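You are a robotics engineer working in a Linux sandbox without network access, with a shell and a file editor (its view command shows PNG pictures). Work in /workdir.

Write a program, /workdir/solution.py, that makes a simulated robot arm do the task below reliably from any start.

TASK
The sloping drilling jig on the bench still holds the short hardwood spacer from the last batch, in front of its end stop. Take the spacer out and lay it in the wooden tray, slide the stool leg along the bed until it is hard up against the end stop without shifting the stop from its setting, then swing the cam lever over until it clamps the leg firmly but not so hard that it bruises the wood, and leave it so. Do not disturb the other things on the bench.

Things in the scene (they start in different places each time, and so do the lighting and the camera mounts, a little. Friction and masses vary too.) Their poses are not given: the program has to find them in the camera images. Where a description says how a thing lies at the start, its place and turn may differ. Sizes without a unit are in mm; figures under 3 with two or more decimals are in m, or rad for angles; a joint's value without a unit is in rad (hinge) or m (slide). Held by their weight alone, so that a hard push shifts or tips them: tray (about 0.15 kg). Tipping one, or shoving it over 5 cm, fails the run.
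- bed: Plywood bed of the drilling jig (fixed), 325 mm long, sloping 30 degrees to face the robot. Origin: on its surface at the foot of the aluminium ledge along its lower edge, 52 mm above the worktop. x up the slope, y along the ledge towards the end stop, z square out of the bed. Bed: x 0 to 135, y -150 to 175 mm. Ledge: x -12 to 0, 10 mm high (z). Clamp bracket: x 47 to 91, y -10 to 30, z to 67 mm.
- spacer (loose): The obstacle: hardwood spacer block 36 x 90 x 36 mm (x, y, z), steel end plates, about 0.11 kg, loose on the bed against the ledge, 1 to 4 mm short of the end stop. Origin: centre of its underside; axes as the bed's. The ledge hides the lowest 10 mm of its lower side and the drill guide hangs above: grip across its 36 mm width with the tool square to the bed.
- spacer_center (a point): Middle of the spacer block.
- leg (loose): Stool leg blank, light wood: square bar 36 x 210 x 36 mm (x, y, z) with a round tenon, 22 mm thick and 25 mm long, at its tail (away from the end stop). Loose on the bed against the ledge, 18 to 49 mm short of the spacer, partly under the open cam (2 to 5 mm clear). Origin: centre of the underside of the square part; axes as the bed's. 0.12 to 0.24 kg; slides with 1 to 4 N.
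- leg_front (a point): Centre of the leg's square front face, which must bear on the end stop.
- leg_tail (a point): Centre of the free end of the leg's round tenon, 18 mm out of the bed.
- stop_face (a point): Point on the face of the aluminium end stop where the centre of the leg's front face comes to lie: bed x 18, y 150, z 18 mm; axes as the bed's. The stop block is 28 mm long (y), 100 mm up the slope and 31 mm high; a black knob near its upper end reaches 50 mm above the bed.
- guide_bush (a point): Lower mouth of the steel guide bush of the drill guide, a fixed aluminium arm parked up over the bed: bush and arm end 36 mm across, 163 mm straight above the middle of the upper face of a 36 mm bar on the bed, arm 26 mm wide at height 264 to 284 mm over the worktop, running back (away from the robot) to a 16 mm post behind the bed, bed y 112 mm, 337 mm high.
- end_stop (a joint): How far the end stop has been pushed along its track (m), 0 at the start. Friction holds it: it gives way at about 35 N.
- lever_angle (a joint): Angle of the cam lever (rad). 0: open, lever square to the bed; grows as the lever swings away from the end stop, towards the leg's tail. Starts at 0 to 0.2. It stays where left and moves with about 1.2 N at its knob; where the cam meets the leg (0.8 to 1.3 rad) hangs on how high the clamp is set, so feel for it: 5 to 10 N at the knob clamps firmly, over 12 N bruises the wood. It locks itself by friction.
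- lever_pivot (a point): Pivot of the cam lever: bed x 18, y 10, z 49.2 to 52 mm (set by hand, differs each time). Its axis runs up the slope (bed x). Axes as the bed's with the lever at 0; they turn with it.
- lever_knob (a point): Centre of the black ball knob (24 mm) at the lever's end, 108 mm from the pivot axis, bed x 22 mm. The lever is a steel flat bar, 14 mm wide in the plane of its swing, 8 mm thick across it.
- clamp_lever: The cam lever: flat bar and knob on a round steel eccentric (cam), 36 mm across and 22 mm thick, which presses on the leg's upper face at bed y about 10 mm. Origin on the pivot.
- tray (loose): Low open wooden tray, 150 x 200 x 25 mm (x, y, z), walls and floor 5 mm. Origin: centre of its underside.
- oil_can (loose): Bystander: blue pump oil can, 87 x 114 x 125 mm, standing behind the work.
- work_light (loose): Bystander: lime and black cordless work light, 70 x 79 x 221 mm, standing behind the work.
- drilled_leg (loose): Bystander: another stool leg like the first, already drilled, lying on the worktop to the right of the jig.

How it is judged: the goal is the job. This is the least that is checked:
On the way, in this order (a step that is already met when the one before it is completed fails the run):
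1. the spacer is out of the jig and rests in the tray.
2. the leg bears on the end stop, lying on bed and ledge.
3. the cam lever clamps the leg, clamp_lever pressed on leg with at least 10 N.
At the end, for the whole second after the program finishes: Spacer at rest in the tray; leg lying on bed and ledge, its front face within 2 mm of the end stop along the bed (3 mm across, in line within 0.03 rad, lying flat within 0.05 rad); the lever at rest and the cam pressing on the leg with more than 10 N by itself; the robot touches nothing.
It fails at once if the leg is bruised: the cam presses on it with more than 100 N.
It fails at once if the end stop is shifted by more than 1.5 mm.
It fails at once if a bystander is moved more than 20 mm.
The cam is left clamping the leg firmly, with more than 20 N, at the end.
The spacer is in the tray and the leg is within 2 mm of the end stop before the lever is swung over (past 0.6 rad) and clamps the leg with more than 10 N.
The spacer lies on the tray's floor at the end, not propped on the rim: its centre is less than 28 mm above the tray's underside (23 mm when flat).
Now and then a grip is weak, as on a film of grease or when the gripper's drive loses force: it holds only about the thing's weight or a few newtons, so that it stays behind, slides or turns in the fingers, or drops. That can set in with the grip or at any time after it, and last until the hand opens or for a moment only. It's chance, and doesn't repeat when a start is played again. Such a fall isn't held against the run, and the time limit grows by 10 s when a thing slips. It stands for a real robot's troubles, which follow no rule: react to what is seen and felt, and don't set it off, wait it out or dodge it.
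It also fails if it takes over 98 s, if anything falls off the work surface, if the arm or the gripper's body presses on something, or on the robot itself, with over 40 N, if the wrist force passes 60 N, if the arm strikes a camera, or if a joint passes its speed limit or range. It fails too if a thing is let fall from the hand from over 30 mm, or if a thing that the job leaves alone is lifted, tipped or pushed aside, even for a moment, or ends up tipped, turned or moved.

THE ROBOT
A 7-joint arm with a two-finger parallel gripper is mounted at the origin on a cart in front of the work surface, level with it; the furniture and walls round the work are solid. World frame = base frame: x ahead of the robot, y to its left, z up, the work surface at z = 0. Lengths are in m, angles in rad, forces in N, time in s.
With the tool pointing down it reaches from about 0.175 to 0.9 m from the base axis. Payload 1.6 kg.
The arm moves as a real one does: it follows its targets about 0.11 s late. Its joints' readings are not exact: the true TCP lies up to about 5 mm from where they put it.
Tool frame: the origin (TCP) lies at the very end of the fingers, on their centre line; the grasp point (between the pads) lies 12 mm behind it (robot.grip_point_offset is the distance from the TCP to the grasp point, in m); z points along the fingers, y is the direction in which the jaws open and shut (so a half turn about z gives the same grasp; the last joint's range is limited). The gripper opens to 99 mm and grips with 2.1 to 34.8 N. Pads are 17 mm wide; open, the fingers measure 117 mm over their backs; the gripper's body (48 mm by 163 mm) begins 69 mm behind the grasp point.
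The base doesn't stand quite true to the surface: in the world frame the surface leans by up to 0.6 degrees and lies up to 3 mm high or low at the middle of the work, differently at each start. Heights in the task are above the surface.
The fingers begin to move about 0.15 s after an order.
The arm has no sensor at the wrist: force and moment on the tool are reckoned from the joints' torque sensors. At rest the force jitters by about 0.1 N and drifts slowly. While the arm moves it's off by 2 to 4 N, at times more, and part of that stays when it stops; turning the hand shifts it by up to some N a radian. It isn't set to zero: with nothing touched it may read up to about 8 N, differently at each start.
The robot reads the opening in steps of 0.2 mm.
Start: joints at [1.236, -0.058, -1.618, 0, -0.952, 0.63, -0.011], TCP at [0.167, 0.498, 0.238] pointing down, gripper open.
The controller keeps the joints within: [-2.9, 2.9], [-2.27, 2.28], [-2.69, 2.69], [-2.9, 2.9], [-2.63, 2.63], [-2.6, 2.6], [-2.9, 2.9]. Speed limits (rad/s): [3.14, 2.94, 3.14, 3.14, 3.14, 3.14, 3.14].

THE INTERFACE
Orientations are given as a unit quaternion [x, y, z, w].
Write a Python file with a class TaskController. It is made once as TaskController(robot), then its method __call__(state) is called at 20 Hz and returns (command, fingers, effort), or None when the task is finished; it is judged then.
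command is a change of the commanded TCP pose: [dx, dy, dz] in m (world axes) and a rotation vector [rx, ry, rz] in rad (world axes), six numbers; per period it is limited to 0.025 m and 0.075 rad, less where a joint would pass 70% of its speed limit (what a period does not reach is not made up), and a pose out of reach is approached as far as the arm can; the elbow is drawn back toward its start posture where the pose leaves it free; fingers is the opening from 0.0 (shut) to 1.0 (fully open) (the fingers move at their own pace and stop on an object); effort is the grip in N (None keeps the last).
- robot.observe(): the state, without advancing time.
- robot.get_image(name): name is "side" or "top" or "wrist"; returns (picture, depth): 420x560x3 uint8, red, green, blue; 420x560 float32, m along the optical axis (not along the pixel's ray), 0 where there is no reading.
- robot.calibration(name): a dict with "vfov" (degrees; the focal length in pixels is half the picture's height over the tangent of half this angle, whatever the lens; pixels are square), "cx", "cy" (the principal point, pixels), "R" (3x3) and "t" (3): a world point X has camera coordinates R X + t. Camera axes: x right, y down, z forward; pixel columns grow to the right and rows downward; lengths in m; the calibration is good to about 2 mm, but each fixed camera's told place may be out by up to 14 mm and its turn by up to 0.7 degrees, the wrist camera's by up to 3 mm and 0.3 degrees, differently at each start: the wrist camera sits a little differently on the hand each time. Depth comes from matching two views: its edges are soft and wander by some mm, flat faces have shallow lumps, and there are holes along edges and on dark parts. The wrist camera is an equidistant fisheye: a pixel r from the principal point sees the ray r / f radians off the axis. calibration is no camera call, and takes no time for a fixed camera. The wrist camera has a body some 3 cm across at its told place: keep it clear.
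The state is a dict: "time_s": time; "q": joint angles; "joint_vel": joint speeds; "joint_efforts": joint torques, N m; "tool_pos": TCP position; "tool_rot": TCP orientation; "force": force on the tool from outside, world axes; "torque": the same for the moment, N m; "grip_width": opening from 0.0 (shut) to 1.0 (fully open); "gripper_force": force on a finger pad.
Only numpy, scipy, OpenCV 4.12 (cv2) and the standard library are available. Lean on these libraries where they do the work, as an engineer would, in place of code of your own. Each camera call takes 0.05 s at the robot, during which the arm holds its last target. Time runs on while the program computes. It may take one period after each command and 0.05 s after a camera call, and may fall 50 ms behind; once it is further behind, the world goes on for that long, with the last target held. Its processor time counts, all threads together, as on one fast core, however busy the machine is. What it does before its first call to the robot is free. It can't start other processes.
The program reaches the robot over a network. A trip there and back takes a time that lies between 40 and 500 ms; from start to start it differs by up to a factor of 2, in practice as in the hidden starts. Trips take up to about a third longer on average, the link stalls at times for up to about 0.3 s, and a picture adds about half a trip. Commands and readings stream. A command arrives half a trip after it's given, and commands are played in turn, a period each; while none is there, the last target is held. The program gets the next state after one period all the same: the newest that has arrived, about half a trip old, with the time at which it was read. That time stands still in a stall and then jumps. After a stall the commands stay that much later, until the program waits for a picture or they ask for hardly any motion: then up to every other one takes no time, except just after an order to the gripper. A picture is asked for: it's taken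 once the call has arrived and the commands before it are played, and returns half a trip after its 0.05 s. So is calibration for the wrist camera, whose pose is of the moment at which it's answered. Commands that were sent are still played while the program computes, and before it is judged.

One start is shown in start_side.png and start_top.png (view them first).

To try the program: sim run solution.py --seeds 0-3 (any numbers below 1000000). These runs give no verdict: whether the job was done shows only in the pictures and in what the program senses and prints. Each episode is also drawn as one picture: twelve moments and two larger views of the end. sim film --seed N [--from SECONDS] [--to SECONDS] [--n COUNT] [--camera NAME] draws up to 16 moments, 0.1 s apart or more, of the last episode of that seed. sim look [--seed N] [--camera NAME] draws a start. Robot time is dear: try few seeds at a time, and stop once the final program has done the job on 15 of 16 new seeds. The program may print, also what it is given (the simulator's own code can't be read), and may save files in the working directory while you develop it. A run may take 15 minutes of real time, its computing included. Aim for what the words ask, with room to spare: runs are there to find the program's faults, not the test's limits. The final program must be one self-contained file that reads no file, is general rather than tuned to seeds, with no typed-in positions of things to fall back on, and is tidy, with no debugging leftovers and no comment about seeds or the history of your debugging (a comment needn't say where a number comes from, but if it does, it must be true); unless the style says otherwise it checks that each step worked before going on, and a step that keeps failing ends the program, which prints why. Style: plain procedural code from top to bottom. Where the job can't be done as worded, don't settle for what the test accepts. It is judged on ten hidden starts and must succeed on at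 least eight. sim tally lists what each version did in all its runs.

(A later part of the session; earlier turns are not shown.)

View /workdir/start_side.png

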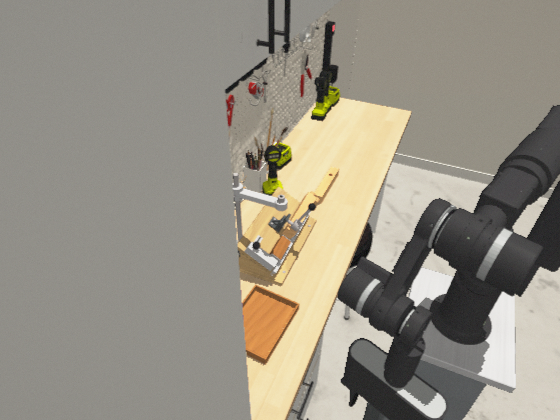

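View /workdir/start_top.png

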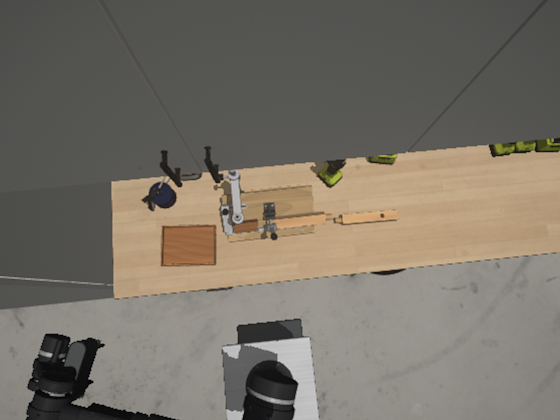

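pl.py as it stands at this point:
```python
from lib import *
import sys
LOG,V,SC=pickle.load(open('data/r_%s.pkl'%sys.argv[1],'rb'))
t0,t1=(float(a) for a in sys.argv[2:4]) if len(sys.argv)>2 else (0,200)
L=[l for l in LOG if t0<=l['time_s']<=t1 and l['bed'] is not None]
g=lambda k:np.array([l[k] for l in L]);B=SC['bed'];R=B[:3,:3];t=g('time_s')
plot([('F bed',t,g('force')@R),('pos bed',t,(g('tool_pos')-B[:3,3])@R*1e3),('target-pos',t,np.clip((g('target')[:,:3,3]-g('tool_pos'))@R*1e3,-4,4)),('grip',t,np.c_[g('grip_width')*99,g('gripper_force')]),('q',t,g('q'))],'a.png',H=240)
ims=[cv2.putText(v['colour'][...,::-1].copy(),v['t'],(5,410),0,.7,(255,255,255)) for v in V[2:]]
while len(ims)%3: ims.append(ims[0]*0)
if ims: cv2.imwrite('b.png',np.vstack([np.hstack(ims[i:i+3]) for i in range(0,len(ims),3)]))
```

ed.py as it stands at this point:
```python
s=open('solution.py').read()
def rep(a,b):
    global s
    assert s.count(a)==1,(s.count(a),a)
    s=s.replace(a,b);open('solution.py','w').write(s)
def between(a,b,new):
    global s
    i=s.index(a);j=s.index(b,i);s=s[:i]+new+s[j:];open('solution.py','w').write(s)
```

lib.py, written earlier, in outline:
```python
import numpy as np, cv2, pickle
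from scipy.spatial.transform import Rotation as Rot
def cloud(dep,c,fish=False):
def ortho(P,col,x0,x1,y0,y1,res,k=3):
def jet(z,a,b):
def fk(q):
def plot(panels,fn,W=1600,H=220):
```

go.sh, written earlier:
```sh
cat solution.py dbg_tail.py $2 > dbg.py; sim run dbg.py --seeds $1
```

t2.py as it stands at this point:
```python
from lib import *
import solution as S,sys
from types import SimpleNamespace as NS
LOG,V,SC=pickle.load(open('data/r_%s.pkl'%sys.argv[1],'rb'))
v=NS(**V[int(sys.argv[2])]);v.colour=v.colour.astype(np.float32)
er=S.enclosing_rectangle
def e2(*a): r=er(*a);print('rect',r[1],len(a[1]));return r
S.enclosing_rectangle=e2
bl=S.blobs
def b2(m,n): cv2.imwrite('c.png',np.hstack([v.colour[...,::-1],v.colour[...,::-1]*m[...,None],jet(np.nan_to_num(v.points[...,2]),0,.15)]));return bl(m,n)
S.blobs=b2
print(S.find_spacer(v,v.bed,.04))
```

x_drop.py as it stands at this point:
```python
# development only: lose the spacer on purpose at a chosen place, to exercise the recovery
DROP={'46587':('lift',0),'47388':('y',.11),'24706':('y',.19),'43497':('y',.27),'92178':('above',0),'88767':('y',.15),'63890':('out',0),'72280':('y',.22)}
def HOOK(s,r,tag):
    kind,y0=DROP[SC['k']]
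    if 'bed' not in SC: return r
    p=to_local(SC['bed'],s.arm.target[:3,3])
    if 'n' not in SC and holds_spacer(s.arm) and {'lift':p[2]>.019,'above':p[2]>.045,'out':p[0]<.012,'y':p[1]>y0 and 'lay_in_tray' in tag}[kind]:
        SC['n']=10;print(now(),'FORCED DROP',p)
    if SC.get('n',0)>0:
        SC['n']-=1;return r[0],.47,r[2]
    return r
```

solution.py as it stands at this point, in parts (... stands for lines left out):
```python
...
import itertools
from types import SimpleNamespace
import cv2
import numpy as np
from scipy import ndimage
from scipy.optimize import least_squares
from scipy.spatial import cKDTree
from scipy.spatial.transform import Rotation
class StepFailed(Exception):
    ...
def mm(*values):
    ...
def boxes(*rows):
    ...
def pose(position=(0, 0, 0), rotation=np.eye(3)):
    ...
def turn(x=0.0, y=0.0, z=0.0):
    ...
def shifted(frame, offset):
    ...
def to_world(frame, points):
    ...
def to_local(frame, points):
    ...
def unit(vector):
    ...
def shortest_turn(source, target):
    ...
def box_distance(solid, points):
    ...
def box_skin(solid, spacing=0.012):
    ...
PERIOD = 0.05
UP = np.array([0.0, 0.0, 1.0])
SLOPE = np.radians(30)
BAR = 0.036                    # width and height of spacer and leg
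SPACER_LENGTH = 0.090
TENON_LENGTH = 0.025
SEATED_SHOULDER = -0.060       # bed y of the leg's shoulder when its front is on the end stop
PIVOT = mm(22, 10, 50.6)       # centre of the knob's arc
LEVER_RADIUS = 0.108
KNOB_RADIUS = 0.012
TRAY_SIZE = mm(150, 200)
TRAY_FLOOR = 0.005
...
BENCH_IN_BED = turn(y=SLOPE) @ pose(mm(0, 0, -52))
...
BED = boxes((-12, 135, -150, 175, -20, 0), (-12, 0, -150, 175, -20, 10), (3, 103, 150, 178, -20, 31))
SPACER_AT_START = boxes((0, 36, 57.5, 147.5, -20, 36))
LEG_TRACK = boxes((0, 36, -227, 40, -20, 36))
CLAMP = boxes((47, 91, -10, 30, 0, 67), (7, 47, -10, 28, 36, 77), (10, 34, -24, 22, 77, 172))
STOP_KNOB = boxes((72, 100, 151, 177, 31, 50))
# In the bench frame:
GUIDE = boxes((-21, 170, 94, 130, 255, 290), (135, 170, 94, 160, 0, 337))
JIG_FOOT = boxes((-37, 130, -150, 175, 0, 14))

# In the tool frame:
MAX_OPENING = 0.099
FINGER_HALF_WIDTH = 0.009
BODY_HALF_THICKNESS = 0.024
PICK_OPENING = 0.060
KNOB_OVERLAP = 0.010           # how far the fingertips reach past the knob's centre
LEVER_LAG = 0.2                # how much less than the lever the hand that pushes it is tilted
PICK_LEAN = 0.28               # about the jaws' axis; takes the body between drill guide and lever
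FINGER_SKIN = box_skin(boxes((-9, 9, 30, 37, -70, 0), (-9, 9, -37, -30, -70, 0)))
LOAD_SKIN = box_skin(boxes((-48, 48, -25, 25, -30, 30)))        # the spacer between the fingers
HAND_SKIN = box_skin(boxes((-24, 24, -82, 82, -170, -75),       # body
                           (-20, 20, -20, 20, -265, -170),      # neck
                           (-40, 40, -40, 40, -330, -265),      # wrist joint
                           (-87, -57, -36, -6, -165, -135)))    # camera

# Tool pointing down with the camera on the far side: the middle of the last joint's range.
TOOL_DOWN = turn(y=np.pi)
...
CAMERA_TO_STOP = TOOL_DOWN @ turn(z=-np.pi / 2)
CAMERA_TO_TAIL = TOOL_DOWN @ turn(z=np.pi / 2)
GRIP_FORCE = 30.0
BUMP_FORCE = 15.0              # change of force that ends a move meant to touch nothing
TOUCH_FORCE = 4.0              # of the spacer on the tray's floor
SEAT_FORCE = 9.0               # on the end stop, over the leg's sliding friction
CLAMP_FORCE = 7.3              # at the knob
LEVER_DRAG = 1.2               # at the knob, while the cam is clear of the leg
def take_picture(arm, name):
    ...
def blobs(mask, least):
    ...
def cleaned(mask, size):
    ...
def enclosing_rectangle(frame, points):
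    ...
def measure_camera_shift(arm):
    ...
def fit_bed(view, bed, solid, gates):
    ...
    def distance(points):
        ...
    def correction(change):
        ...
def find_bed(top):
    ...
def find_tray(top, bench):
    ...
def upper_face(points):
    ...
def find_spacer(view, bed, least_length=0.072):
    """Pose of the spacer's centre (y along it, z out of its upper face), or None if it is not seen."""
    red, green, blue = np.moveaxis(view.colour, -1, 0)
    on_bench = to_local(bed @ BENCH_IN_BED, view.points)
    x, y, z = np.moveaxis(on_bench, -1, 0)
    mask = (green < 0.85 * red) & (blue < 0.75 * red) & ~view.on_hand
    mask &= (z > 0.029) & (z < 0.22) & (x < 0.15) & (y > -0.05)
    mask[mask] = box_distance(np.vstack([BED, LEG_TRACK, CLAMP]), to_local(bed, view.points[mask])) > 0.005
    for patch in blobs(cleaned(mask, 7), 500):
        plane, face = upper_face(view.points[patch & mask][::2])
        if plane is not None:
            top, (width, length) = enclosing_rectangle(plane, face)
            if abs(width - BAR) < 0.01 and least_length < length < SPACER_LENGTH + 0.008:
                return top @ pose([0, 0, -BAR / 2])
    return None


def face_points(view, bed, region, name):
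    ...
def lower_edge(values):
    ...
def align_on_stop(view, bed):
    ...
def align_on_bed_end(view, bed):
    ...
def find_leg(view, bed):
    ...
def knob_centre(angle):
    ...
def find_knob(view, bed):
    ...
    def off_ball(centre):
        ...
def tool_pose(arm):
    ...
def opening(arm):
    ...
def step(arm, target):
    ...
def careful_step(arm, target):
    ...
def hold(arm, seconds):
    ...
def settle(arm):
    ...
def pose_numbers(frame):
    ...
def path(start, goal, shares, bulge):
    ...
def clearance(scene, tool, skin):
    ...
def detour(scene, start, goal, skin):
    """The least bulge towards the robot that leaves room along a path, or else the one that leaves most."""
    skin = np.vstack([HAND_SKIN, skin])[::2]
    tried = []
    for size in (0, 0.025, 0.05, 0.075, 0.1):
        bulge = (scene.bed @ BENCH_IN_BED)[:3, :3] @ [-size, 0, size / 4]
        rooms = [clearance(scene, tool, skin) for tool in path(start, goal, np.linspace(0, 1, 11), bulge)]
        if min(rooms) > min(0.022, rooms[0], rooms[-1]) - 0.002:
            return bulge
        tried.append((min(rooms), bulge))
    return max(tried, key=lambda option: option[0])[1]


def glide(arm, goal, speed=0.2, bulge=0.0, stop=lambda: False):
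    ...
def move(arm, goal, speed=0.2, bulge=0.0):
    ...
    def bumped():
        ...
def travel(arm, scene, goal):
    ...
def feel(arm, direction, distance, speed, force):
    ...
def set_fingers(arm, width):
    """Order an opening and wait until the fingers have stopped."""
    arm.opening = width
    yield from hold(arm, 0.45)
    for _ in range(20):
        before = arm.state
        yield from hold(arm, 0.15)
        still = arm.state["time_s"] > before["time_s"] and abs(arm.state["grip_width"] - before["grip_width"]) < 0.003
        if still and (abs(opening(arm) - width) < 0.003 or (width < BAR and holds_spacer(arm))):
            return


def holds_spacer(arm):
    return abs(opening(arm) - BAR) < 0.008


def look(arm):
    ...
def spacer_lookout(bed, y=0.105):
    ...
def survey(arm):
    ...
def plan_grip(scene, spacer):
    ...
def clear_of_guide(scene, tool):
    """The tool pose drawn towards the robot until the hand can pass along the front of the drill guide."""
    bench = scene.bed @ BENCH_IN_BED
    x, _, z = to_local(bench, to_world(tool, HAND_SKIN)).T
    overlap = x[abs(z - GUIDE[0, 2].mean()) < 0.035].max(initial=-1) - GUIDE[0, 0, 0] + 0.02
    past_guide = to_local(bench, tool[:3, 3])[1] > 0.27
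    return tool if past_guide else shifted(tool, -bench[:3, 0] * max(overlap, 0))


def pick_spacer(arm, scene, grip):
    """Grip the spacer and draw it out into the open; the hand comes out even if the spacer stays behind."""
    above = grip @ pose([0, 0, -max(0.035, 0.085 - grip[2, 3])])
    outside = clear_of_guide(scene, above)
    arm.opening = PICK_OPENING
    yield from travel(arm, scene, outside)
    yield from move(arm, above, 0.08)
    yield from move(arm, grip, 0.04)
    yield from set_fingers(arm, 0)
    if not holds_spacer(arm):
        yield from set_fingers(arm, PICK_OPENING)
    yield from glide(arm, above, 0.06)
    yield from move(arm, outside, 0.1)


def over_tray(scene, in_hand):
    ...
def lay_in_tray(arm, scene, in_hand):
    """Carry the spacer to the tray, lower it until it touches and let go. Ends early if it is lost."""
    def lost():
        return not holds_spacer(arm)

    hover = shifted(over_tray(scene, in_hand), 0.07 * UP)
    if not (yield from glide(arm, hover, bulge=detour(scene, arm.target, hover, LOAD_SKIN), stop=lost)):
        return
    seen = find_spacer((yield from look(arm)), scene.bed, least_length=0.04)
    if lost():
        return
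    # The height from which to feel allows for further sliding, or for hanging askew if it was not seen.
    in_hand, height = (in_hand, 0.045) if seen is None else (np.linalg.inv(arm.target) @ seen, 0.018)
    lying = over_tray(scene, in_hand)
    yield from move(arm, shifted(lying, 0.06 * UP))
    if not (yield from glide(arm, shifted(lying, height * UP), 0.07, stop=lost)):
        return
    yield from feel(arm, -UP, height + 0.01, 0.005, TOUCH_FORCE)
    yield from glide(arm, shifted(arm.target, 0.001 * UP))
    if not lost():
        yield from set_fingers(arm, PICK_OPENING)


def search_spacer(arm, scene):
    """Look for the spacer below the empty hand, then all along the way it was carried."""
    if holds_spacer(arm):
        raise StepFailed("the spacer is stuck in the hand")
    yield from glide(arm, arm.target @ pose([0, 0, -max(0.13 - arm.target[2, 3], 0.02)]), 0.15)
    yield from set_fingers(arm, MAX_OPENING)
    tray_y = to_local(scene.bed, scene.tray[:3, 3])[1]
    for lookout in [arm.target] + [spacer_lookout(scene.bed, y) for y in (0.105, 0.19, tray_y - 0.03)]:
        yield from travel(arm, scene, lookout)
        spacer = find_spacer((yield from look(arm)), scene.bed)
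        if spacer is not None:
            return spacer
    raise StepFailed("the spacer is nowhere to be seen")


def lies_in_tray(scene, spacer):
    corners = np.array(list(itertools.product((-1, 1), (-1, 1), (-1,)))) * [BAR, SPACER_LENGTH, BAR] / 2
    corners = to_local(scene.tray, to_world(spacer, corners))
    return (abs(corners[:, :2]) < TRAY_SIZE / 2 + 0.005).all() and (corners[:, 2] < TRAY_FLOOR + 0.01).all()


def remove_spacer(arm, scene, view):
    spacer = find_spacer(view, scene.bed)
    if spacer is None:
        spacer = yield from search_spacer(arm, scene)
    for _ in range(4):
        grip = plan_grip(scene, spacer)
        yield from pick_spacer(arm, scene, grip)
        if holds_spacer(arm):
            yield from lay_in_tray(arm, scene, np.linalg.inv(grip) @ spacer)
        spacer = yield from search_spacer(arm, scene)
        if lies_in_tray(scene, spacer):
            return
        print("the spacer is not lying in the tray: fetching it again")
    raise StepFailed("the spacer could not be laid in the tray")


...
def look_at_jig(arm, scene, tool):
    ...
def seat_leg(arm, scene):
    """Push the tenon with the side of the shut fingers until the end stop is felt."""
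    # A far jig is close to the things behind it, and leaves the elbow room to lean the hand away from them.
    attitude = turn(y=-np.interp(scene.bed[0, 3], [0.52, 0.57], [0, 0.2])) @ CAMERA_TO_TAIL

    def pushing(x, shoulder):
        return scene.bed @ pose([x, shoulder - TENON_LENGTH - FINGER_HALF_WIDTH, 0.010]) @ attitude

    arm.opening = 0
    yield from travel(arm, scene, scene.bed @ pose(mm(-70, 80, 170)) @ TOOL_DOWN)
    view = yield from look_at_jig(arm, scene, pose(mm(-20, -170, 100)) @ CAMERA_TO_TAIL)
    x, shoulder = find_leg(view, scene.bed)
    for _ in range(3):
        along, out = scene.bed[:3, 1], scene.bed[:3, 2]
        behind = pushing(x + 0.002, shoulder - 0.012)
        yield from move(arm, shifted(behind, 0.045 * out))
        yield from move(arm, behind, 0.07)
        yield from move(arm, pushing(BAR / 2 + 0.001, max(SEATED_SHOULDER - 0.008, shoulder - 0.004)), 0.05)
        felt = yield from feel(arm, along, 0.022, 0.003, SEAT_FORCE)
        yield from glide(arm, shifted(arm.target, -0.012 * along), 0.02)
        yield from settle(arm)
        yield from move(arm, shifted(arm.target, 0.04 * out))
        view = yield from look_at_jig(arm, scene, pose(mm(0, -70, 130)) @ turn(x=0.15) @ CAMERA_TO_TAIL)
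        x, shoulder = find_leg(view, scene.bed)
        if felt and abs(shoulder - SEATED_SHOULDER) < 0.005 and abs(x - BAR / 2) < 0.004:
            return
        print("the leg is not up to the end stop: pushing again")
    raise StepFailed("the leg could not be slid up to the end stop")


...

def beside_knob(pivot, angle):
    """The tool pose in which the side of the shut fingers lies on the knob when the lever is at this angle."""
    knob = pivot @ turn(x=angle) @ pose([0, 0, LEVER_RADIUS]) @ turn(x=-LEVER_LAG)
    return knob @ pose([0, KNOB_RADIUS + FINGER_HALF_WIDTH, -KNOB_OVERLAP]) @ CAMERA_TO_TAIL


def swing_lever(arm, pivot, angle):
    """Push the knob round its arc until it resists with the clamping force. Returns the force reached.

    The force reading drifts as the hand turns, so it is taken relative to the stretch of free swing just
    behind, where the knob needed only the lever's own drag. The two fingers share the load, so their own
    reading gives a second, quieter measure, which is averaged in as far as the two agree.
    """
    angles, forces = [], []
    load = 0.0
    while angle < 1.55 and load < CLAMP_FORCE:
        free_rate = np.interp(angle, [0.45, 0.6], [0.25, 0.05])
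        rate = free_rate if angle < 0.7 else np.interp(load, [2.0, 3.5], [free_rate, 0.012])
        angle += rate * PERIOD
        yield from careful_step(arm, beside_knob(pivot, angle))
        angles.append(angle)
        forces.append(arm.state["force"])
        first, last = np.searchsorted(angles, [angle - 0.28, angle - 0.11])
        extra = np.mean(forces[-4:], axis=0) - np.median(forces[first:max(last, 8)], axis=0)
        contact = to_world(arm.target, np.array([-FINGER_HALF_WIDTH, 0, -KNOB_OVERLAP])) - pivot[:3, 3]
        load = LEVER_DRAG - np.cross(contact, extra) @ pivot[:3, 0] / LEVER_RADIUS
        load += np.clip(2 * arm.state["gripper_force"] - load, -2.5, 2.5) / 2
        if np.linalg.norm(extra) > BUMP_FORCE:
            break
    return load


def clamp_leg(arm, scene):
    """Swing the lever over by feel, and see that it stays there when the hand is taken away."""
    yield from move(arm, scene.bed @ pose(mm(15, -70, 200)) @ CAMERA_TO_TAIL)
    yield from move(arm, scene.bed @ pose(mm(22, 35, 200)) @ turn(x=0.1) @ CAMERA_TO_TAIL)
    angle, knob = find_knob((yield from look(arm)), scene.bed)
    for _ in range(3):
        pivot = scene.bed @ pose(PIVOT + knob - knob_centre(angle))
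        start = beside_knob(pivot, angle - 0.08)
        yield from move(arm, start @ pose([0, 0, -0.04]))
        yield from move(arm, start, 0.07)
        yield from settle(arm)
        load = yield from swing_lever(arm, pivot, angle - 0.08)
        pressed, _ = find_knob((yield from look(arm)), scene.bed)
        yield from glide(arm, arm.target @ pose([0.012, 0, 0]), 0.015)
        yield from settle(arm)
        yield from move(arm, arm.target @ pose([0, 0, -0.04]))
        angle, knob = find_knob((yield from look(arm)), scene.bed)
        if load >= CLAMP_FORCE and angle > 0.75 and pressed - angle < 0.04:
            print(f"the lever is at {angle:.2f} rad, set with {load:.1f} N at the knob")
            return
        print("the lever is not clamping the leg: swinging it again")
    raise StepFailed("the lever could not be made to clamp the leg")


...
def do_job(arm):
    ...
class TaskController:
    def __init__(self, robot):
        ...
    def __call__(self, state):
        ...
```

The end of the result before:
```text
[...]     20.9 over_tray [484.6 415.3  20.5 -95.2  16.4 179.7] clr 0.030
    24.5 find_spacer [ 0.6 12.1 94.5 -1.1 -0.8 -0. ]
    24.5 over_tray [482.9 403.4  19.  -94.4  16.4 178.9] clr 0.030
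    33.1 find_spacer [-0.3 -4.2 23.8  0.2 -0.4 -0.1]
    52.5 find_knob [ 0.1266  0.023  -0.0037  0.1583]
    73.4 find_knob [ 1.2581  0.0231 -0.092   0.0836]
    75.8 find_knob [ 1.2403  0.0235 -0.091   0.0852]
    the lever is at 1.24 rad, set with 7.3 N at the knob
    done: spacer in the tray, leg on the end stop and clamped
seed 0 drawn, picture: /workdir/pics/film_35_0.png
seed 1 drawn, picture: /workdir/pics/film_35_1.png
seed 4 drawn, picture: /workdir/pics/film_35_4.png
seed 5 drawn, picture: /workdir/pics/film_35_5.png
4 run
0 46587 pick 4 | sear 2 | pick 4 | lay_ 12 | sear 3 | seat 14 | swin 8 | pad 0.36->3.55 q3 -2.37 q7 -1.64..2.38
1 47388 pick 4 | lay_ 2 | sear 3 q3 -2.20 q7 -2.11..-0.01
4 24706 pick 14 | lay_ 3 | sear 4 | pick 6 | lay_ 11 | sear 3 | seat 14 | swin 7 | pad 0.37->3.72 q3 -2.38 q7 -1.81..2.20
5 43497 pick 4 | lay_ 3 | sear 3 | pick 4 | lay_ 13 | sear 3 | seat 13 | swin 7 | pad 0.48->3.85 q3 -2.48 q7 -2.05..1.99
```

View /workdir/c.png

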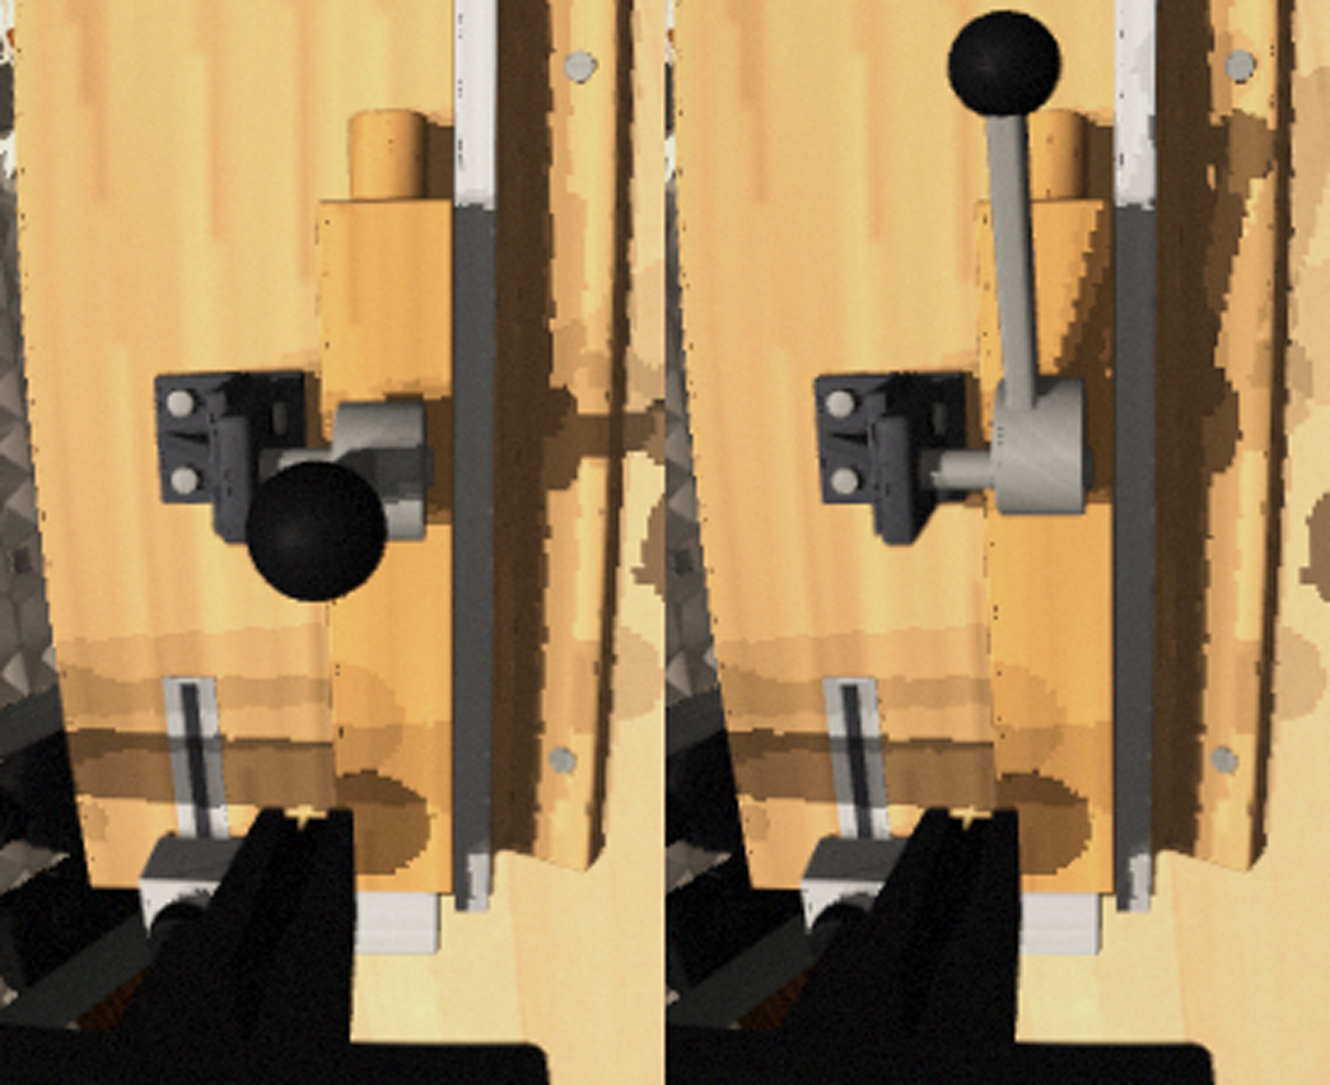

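```bash
cd /workdir; sed -i 's/^v=NS(\*\*V\[int(sys.argv\[2\])\]);/v=NS(**V[int(sys.argv[2])]);v.on_hand=S.to_local(v.target,v.points)[...,2]<.004;/' t2.py; python3 t2.py 47388 3 2>/dev/null; python3 pl.py 43497; cp b.png d.png; python3 pl.py 24706 4 18
```

View /workdir/c.png

View /workdir/a.png

View /workdir/d.png

```text
rect [0.0338 0.0711] 1434
[[ 0.9836 -0.1799  0.0109  0.4861]
 [ 0.1798  0.9836  0.0133  0.179 ]
 [-0.0131 -0.0111  0.9999  0.0166]
 [ 0.      0.      0.      1.    ]]
```

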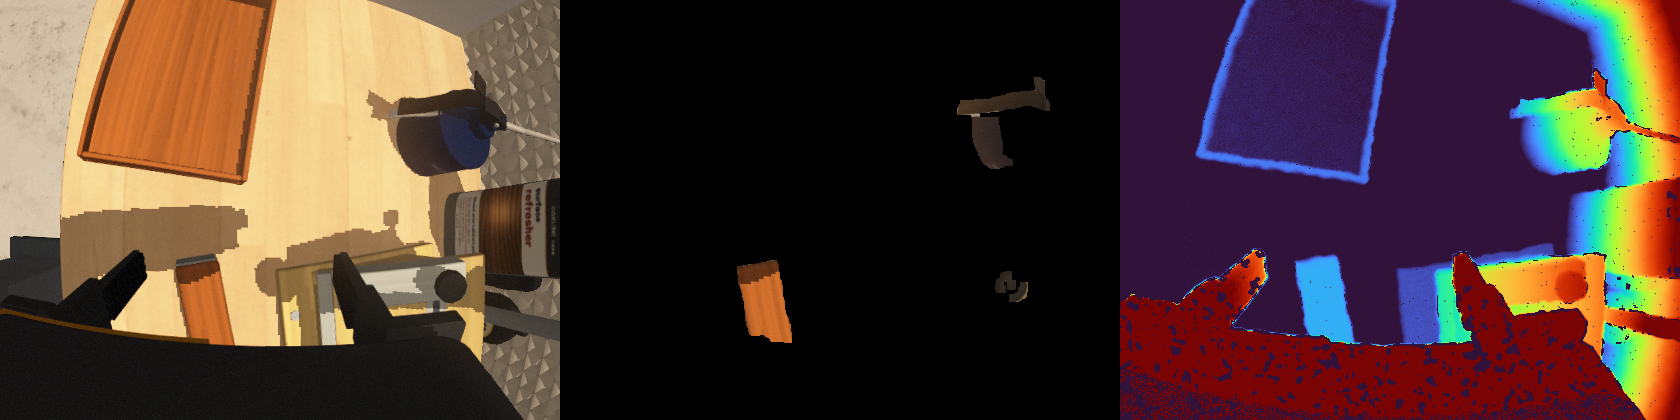

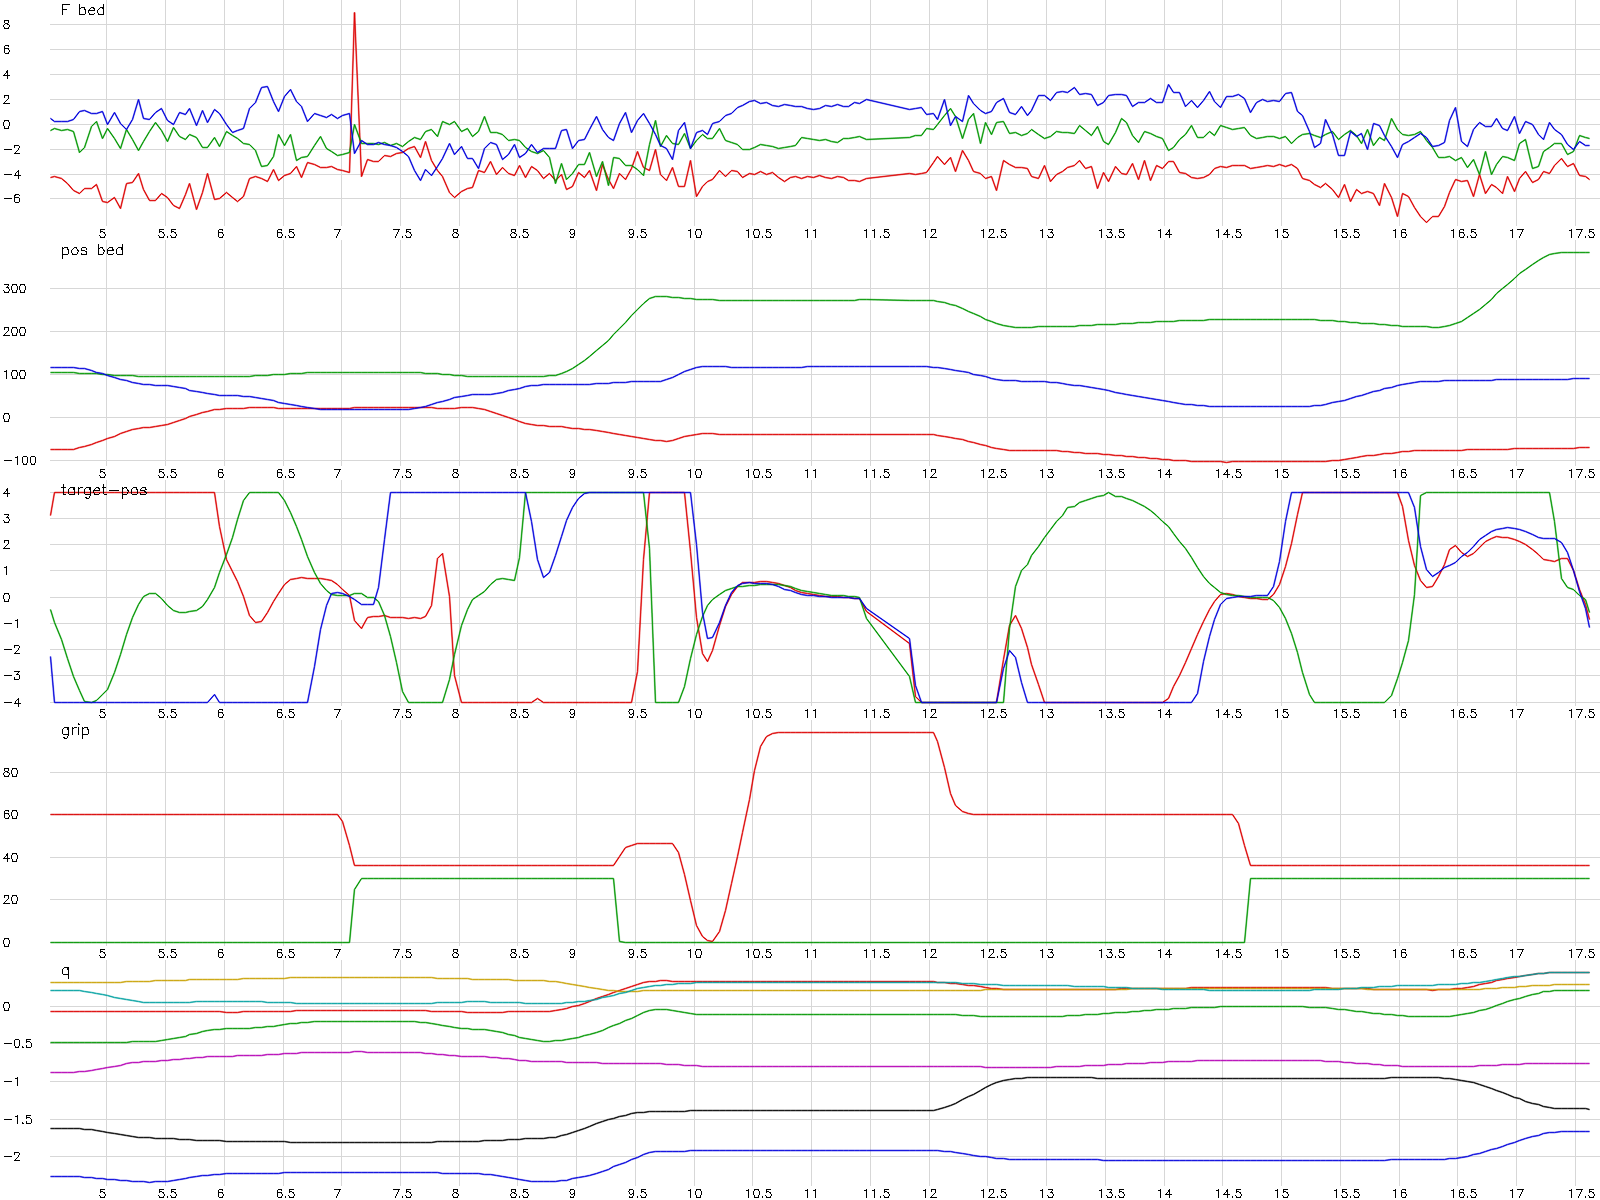

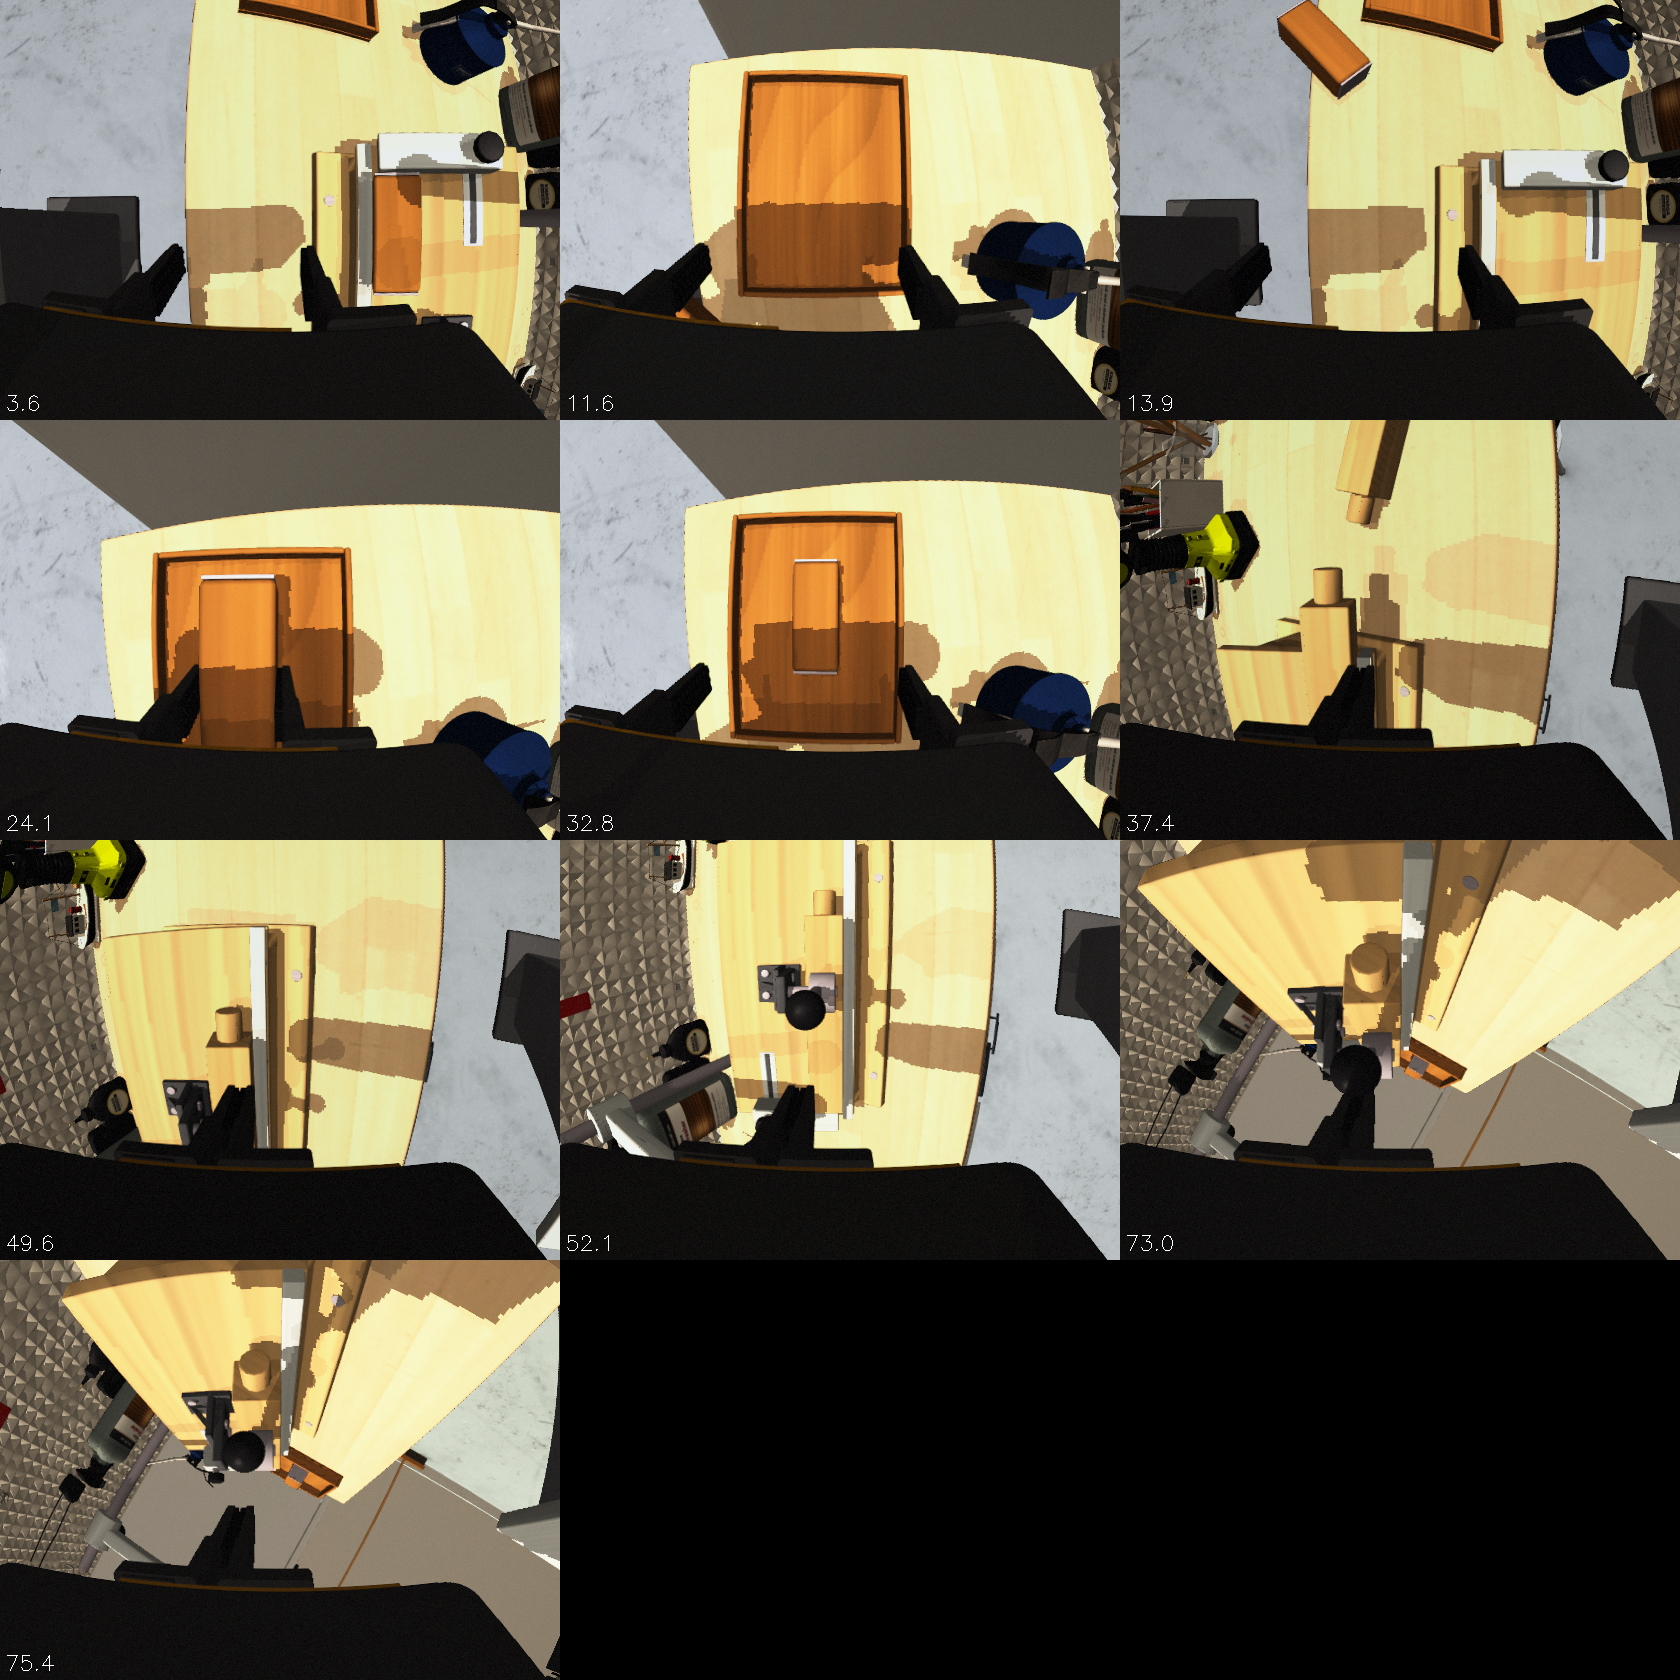

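```bash
cd /workdir; python3 - <<'E'
from ed import *
rep("(green < 0.85 * red) & (blue < 0.75 * red)","(green < 0.8 * red) & (blue < 0.5 * red)")
rep("LOAD_SKIN = box_skin(boxes((-48, 48, -25, 25, -30, 30)))        # the spacer between the fingers\n","")
rep("# In the tool frame:","# About the spacer's centre:\nSPACER_SKIN = box_skin(boxes((-18, 18, -45, 45, -18, 18)))\n\n# In the tool frame:")
rep("""    if not (yield from glide(arm, hover, bulge=detour(scene, arm.target, hover, LOAD_SKIN), stop=lost)):""",
"""    bulge = detour(scene, arm.target, hover, to_world(in_hand, SPACER_SKIN))
    if not (yield from glide(arm, hover, bulge=bulge, stop=lost)):""")
rep("min(0.022, rooms[0], rooms[-1])","min(0.017, rooms[0], rooms[-1])")
rep("< 0.035].max(initial=-1) - GUIDE[0, 0, 0] + 0.02","< 0.03].max(initial=-1) - GUIDE[0, 0, 0] + 0.015")
between("    corners = np.array(list(","def remove_spacer","""    points = to_local(scene.tray, to_world(spacer, SPACER_SKIN))
    return (abs(points[:, :2]) < TRAY_SIZE / 2 + 0.005).all() and points[:, 2].max() < TRAY_FLOOR + BAR + 0.01


""")
rep("(width < BAR and holds_spacer(arm))","(width == 0 and abs(opening(arm) - BAR) < 0.008)")
rep("    return abs(opening(arm) - BAR) < 0.008\n","    return arm.opening == 0 and opening(arm) > BAR / 2\n")
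rep("""    yield from set_fingers(arm, 0)
    if not holds_spacer(arm):
        yield from set_fingers(arm, PICK_OPENING)
""","""    for _ in range(3):
        yield from set_fingers(arm, 0)
        if abs(opening(arm) - BAR) < 0.008 and arm.state["gripper_force"] > GRIP_FORCE / 3:
            break
        print("the grip on the spacer feels wrong: letting go")
        yield from set_fingers(arm, PICK_OPENING)
""")
rep("""    if holds_spacer(arm):
        raise StepFailed("the spacer is stuck in the hand")
""","")
rep("""    for _ in range(20):
        before = arm.state""","""    for _ in range(12):
        before = arm.state""")
rep("""BAR) < 0.008)):
            return
""","""BAR) < 0.008)):
            return
    if width > 0:
        raise StepFailed("the hand does not open")
""")
rep("for y in (0.105, 0.19, tray_y - 0.03)]","for y in (0.18, 0.09, tray_y - 0.03)]")
between("def swing_lever","        angles.append","""def swing_lever(arm, pivot, resting):
    \"\"\"Push the knob on from its resting angle until it resists with the clamping force. Returns the force reached.

    The force reading drifts as the hand turns, so it is taken relative to the stretch of free swing just
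    behind, where the knob needed only the lever's own drag. The two fingers share the load, so their own
    reading gives a second, quieter measure, which is averaged in as far as the two agree.
    \"\"\"
    angles, forces = [], []
    angle, load = resting - RUN_UP, 0.0
    while angle < 1.55 and load < CLAMP_FORCE:
        if angle < 0.7:
            rate = np.interp(angle, [0.45, 0.6], [0.25, 0.05])
        elif abs(angle - resting) < 0.025:
            rate = 0.006    # a cam that is already tight resists all at once
        else:
            rate = np.interp(load, [2.0, 3.5], [0.05, 0.012])
        angle += rate * PERIOD
        yield from careful_step(arm, beside_knob(pivot, angle))
""")
rep("beside_knob(pivot, angle - 0.08)","beside_knob(pivot, angle - RUN_UP)")
rep("swing_lever(arm, pivot, angle - 0.08)","swing_lever(arm, pivot, angle)")
rep("LEVER_LAG = 0.2 ","RUN_UP = 0.08                  # angle behind the knob at which the fingers are set down\nLEVER_LAG = 0.2 ")
E
cat > t4.py <<'E'
from lib import *
import solution as S,glob
for f in sorted(glob.glob('data/r_*.pkl')):
    LOG,V,SC=pickle.load(open(f,'rb'));v=V[2];X=S.to_local(v['bed'],v['points'])*1e3
    m=(abs(X-[18,103,36])<[14,38,3]).all(-1);c=v['colour'][m].astype(float)
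    out=[np.percentile(c[:,1]/c[:,0],99),np.percentile(c[:,2]/c[:,0],99),np.percentile(c[:,0],1)]
    for v in V[3:]:
        X=S.to_local(SC['tray'],v['points'])*1e3;m=(abs(X-[0,-5,42])<[12,30,5]).all(-1)
        if m.sum()>1500: c=v['colour'][m].astype(float);out+=[np.percentile(c[:,1]/c[:,0],99),np.percentile(c[:,2]/c[:,0],99),c[:,0].max()]
    print(f,np.round(out,2))
E
python3 t4.py; sed -i "s/holds_spacer(s.arm) and/holds_spacer(s.arm) and s.arm.state['gripper_force']>10 and/; s/SC\['n'\]=10/SC['n']=6/; s/r\[0\],.47/r[0],.41/" x_drop.py
sh go.sh 1,10,11 x_drop.py | grep -v -E "align|camera_shift|find_leg"
```

```text
data/r_21291.pkl [  0.58   0.24 115.     0.66   0.25 242.  ]
data/r_24706.pkl [  0.6    0.29 110.     0.66   0.3  233.  ]
data/r_42516.pkl [  0.59   0.26 137.     0.61   0.26 206.  ]
data/r_43497.pkl [  0.6    0.24 115.     0.66   0.26 245.  ]
data/r_46587.pkl [  0.61   0.33  58.     0.6    0.29 199.  ]
data/r_47388.pkl [ 0.6   0.33 90.  ]
data/r_63904.pkl [  0.64   0.35  60.35   0.63   0.29 218.  ]
data/r_83420.pkl [  0.59   0.3   49.     0.59   0.27 208.  ]
data/r_85798.pkl [  0.61   0.35  96.     0.59   0.27 226.  ]
seed 1: ran (81.66 s, 0.74 s of it while the program computed)
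  peaks (forces smoothed over 0.04 s; joint_speed as a share of its limit): {'wrist_N': 12.9, 'joint_speed': 0.49}
  printed:
    key 47388
    4.3 find_spacer [ 17.1 104.8  17.9  -0.7  -0.1  -0.2]
    4.3 plan_grip [  17.1  104.8   17.9  -90.7   15.8 -179.9] clr 0.010
    4.3 detour [0. 0. 0.] room 0.019
    8.5 over_tray [454.1 400.4  20.3 -96.3  15.7 179.3] clr 0.030
    8.5 detour [0. 0. 0.] room 0.019
    8.7 FORCED DROP [-0.021   0.1164  0.0725]
    12.1 find_spacer None
    13.9 find_spacer [-89.7 177.2  13.3  24.   27.5  11.6]
    the spacer is not lying in the tray: fetching it again
    13.9 plan_grip [ -89.7  177.2   13.3  116.1    4.  -152.4] clr 0.029
    21.5 over_tray [454.1 400.4  20.3 -96.3  15.7 179.3] clr 0.030
    25.5 find_spacer [ 0.1  7.1 93.8 -0.3 -0.3 -0.4]
    25.5 over_tray [452.6 392.9  19.8 -96.1  16.1 179.1] clr 0.030
    34.5 find_spacer [ 0.2 -3.4 24.2  0.4  0.2 -0.1]
    54.7 find_knob [ 0.1293  0.0241 -0.0039  0.1579]
    77.6 find_knob [ 1.2969  0.024  -0.0957  0.0803]
    80.2 find_knob [ 1.2799  0.0243 -0.095   0.082 ]
    the lever is at 1.28 rad, set with 7.3 N at the knob
    done: spacer in the tray, leg on the end stop and clamped
seed 10: ran (75.65 s, 0.8 s of it while the program computed)
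  peaks (forces smoothed over 0.04 s; joint_speed as a share of its limit): {'wrist_N': 12.1, 'joint_speed': 0.41}
  printed:
    key 63890
    4.4 find_spacer [ 17.1 103.1  17.9  -0.3  -0.3  -0.1]
    4.4 plan_grip [  17.1  103.1   17.9  -90.3   16.  -179.7] clr 0.012
    4.4 detour [0. 0. 0.] room 0.018
    8.1 FORCED DROP [0.0097 0.0935 0.0557]
    8.5 over_tray [445.4 327.3  22.3 -82.1  16.2 179.3] clr 0.030
    8.5 detour [0. 0. 0.] room 0.018
    11.2 find_spacer None
    12.7 find_spacer None
    12.7 detour [0. 0. 0.] room 0.019
    14.3 find_spacer [-110.6   74.3   24.9   -7.6   29.5   -3.8]
    the spacer is not lying in the tray: fetching it again
    14.3 plan_grip [-110.6   74.3   24.9  -95.8   -3.3  150.5] clr 0.013
    14.3 detour [0. 0. 0.] room 0.016
    19.1 over_tray [445.4 327.3  22.3 -81.9   0.2 179.4] clr 0.030
    19.1 detour [0. 0. 0.] room 0.016
    21.6 find_spacer [-0.2  5.9 93.4 -0.7  0.4 -0.1]
    21.6 over_tray [446.1 321.4  22.2 -81.3   0.3 179.8] clr 0.030
    30.2 find_spacer [-1.  -7.6 23.9  0.2  0.5 -0.3]
    49.6 find_knob [ 0.2118  0.0234 -0.0127  0.1563]
    71.8 find_knob [ 1.2761  0.0231 -0.0932  0.0819]
    74.2 find_knob [ 1.2559  0.0237 -0.0923  0.0839]
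    the lever is at 1.26 rad, set with 7.3 N at the knob
    done: spacer in the tray, leg on the end stop and clamped
seed 11: ran (5.72 s, 0.47 s of it while the program computed)
  peaks (forces smoothed over 0.04 s; joint_speed as a share of its limit): {'wrist_N': 0.49, 'joint_speed': 0.44}
  printed:
    key 72280
    gave up: the end stop is not seen
seed 1 drawn, picture: /workdir/pics/film_38_1.png
seed 10 drawn, picture: /workdir/pics/film_38_10.png
seed 11 drawn, picture: /workdir/pics/film_38_11.png
3 run
1 47388 pick 6 | lay_ 3 | sear 4 | pick 6 | lay_ 14 | sear 2 | seat 12 | swin 9 | pad 0.41->3.58 q3 -2.30 q7 -2.11..1.81
10 63890 pick 7 | lay_ 1 | sear 3 | pick 5 | lay_ 13 | sear 2 | seat 11 | swin 8 | pad 0.41->3.33 q3 -2.43 q7 -2.15..1.60
11 72280  q3 -2.22 q7 -1.85..-0.01
```

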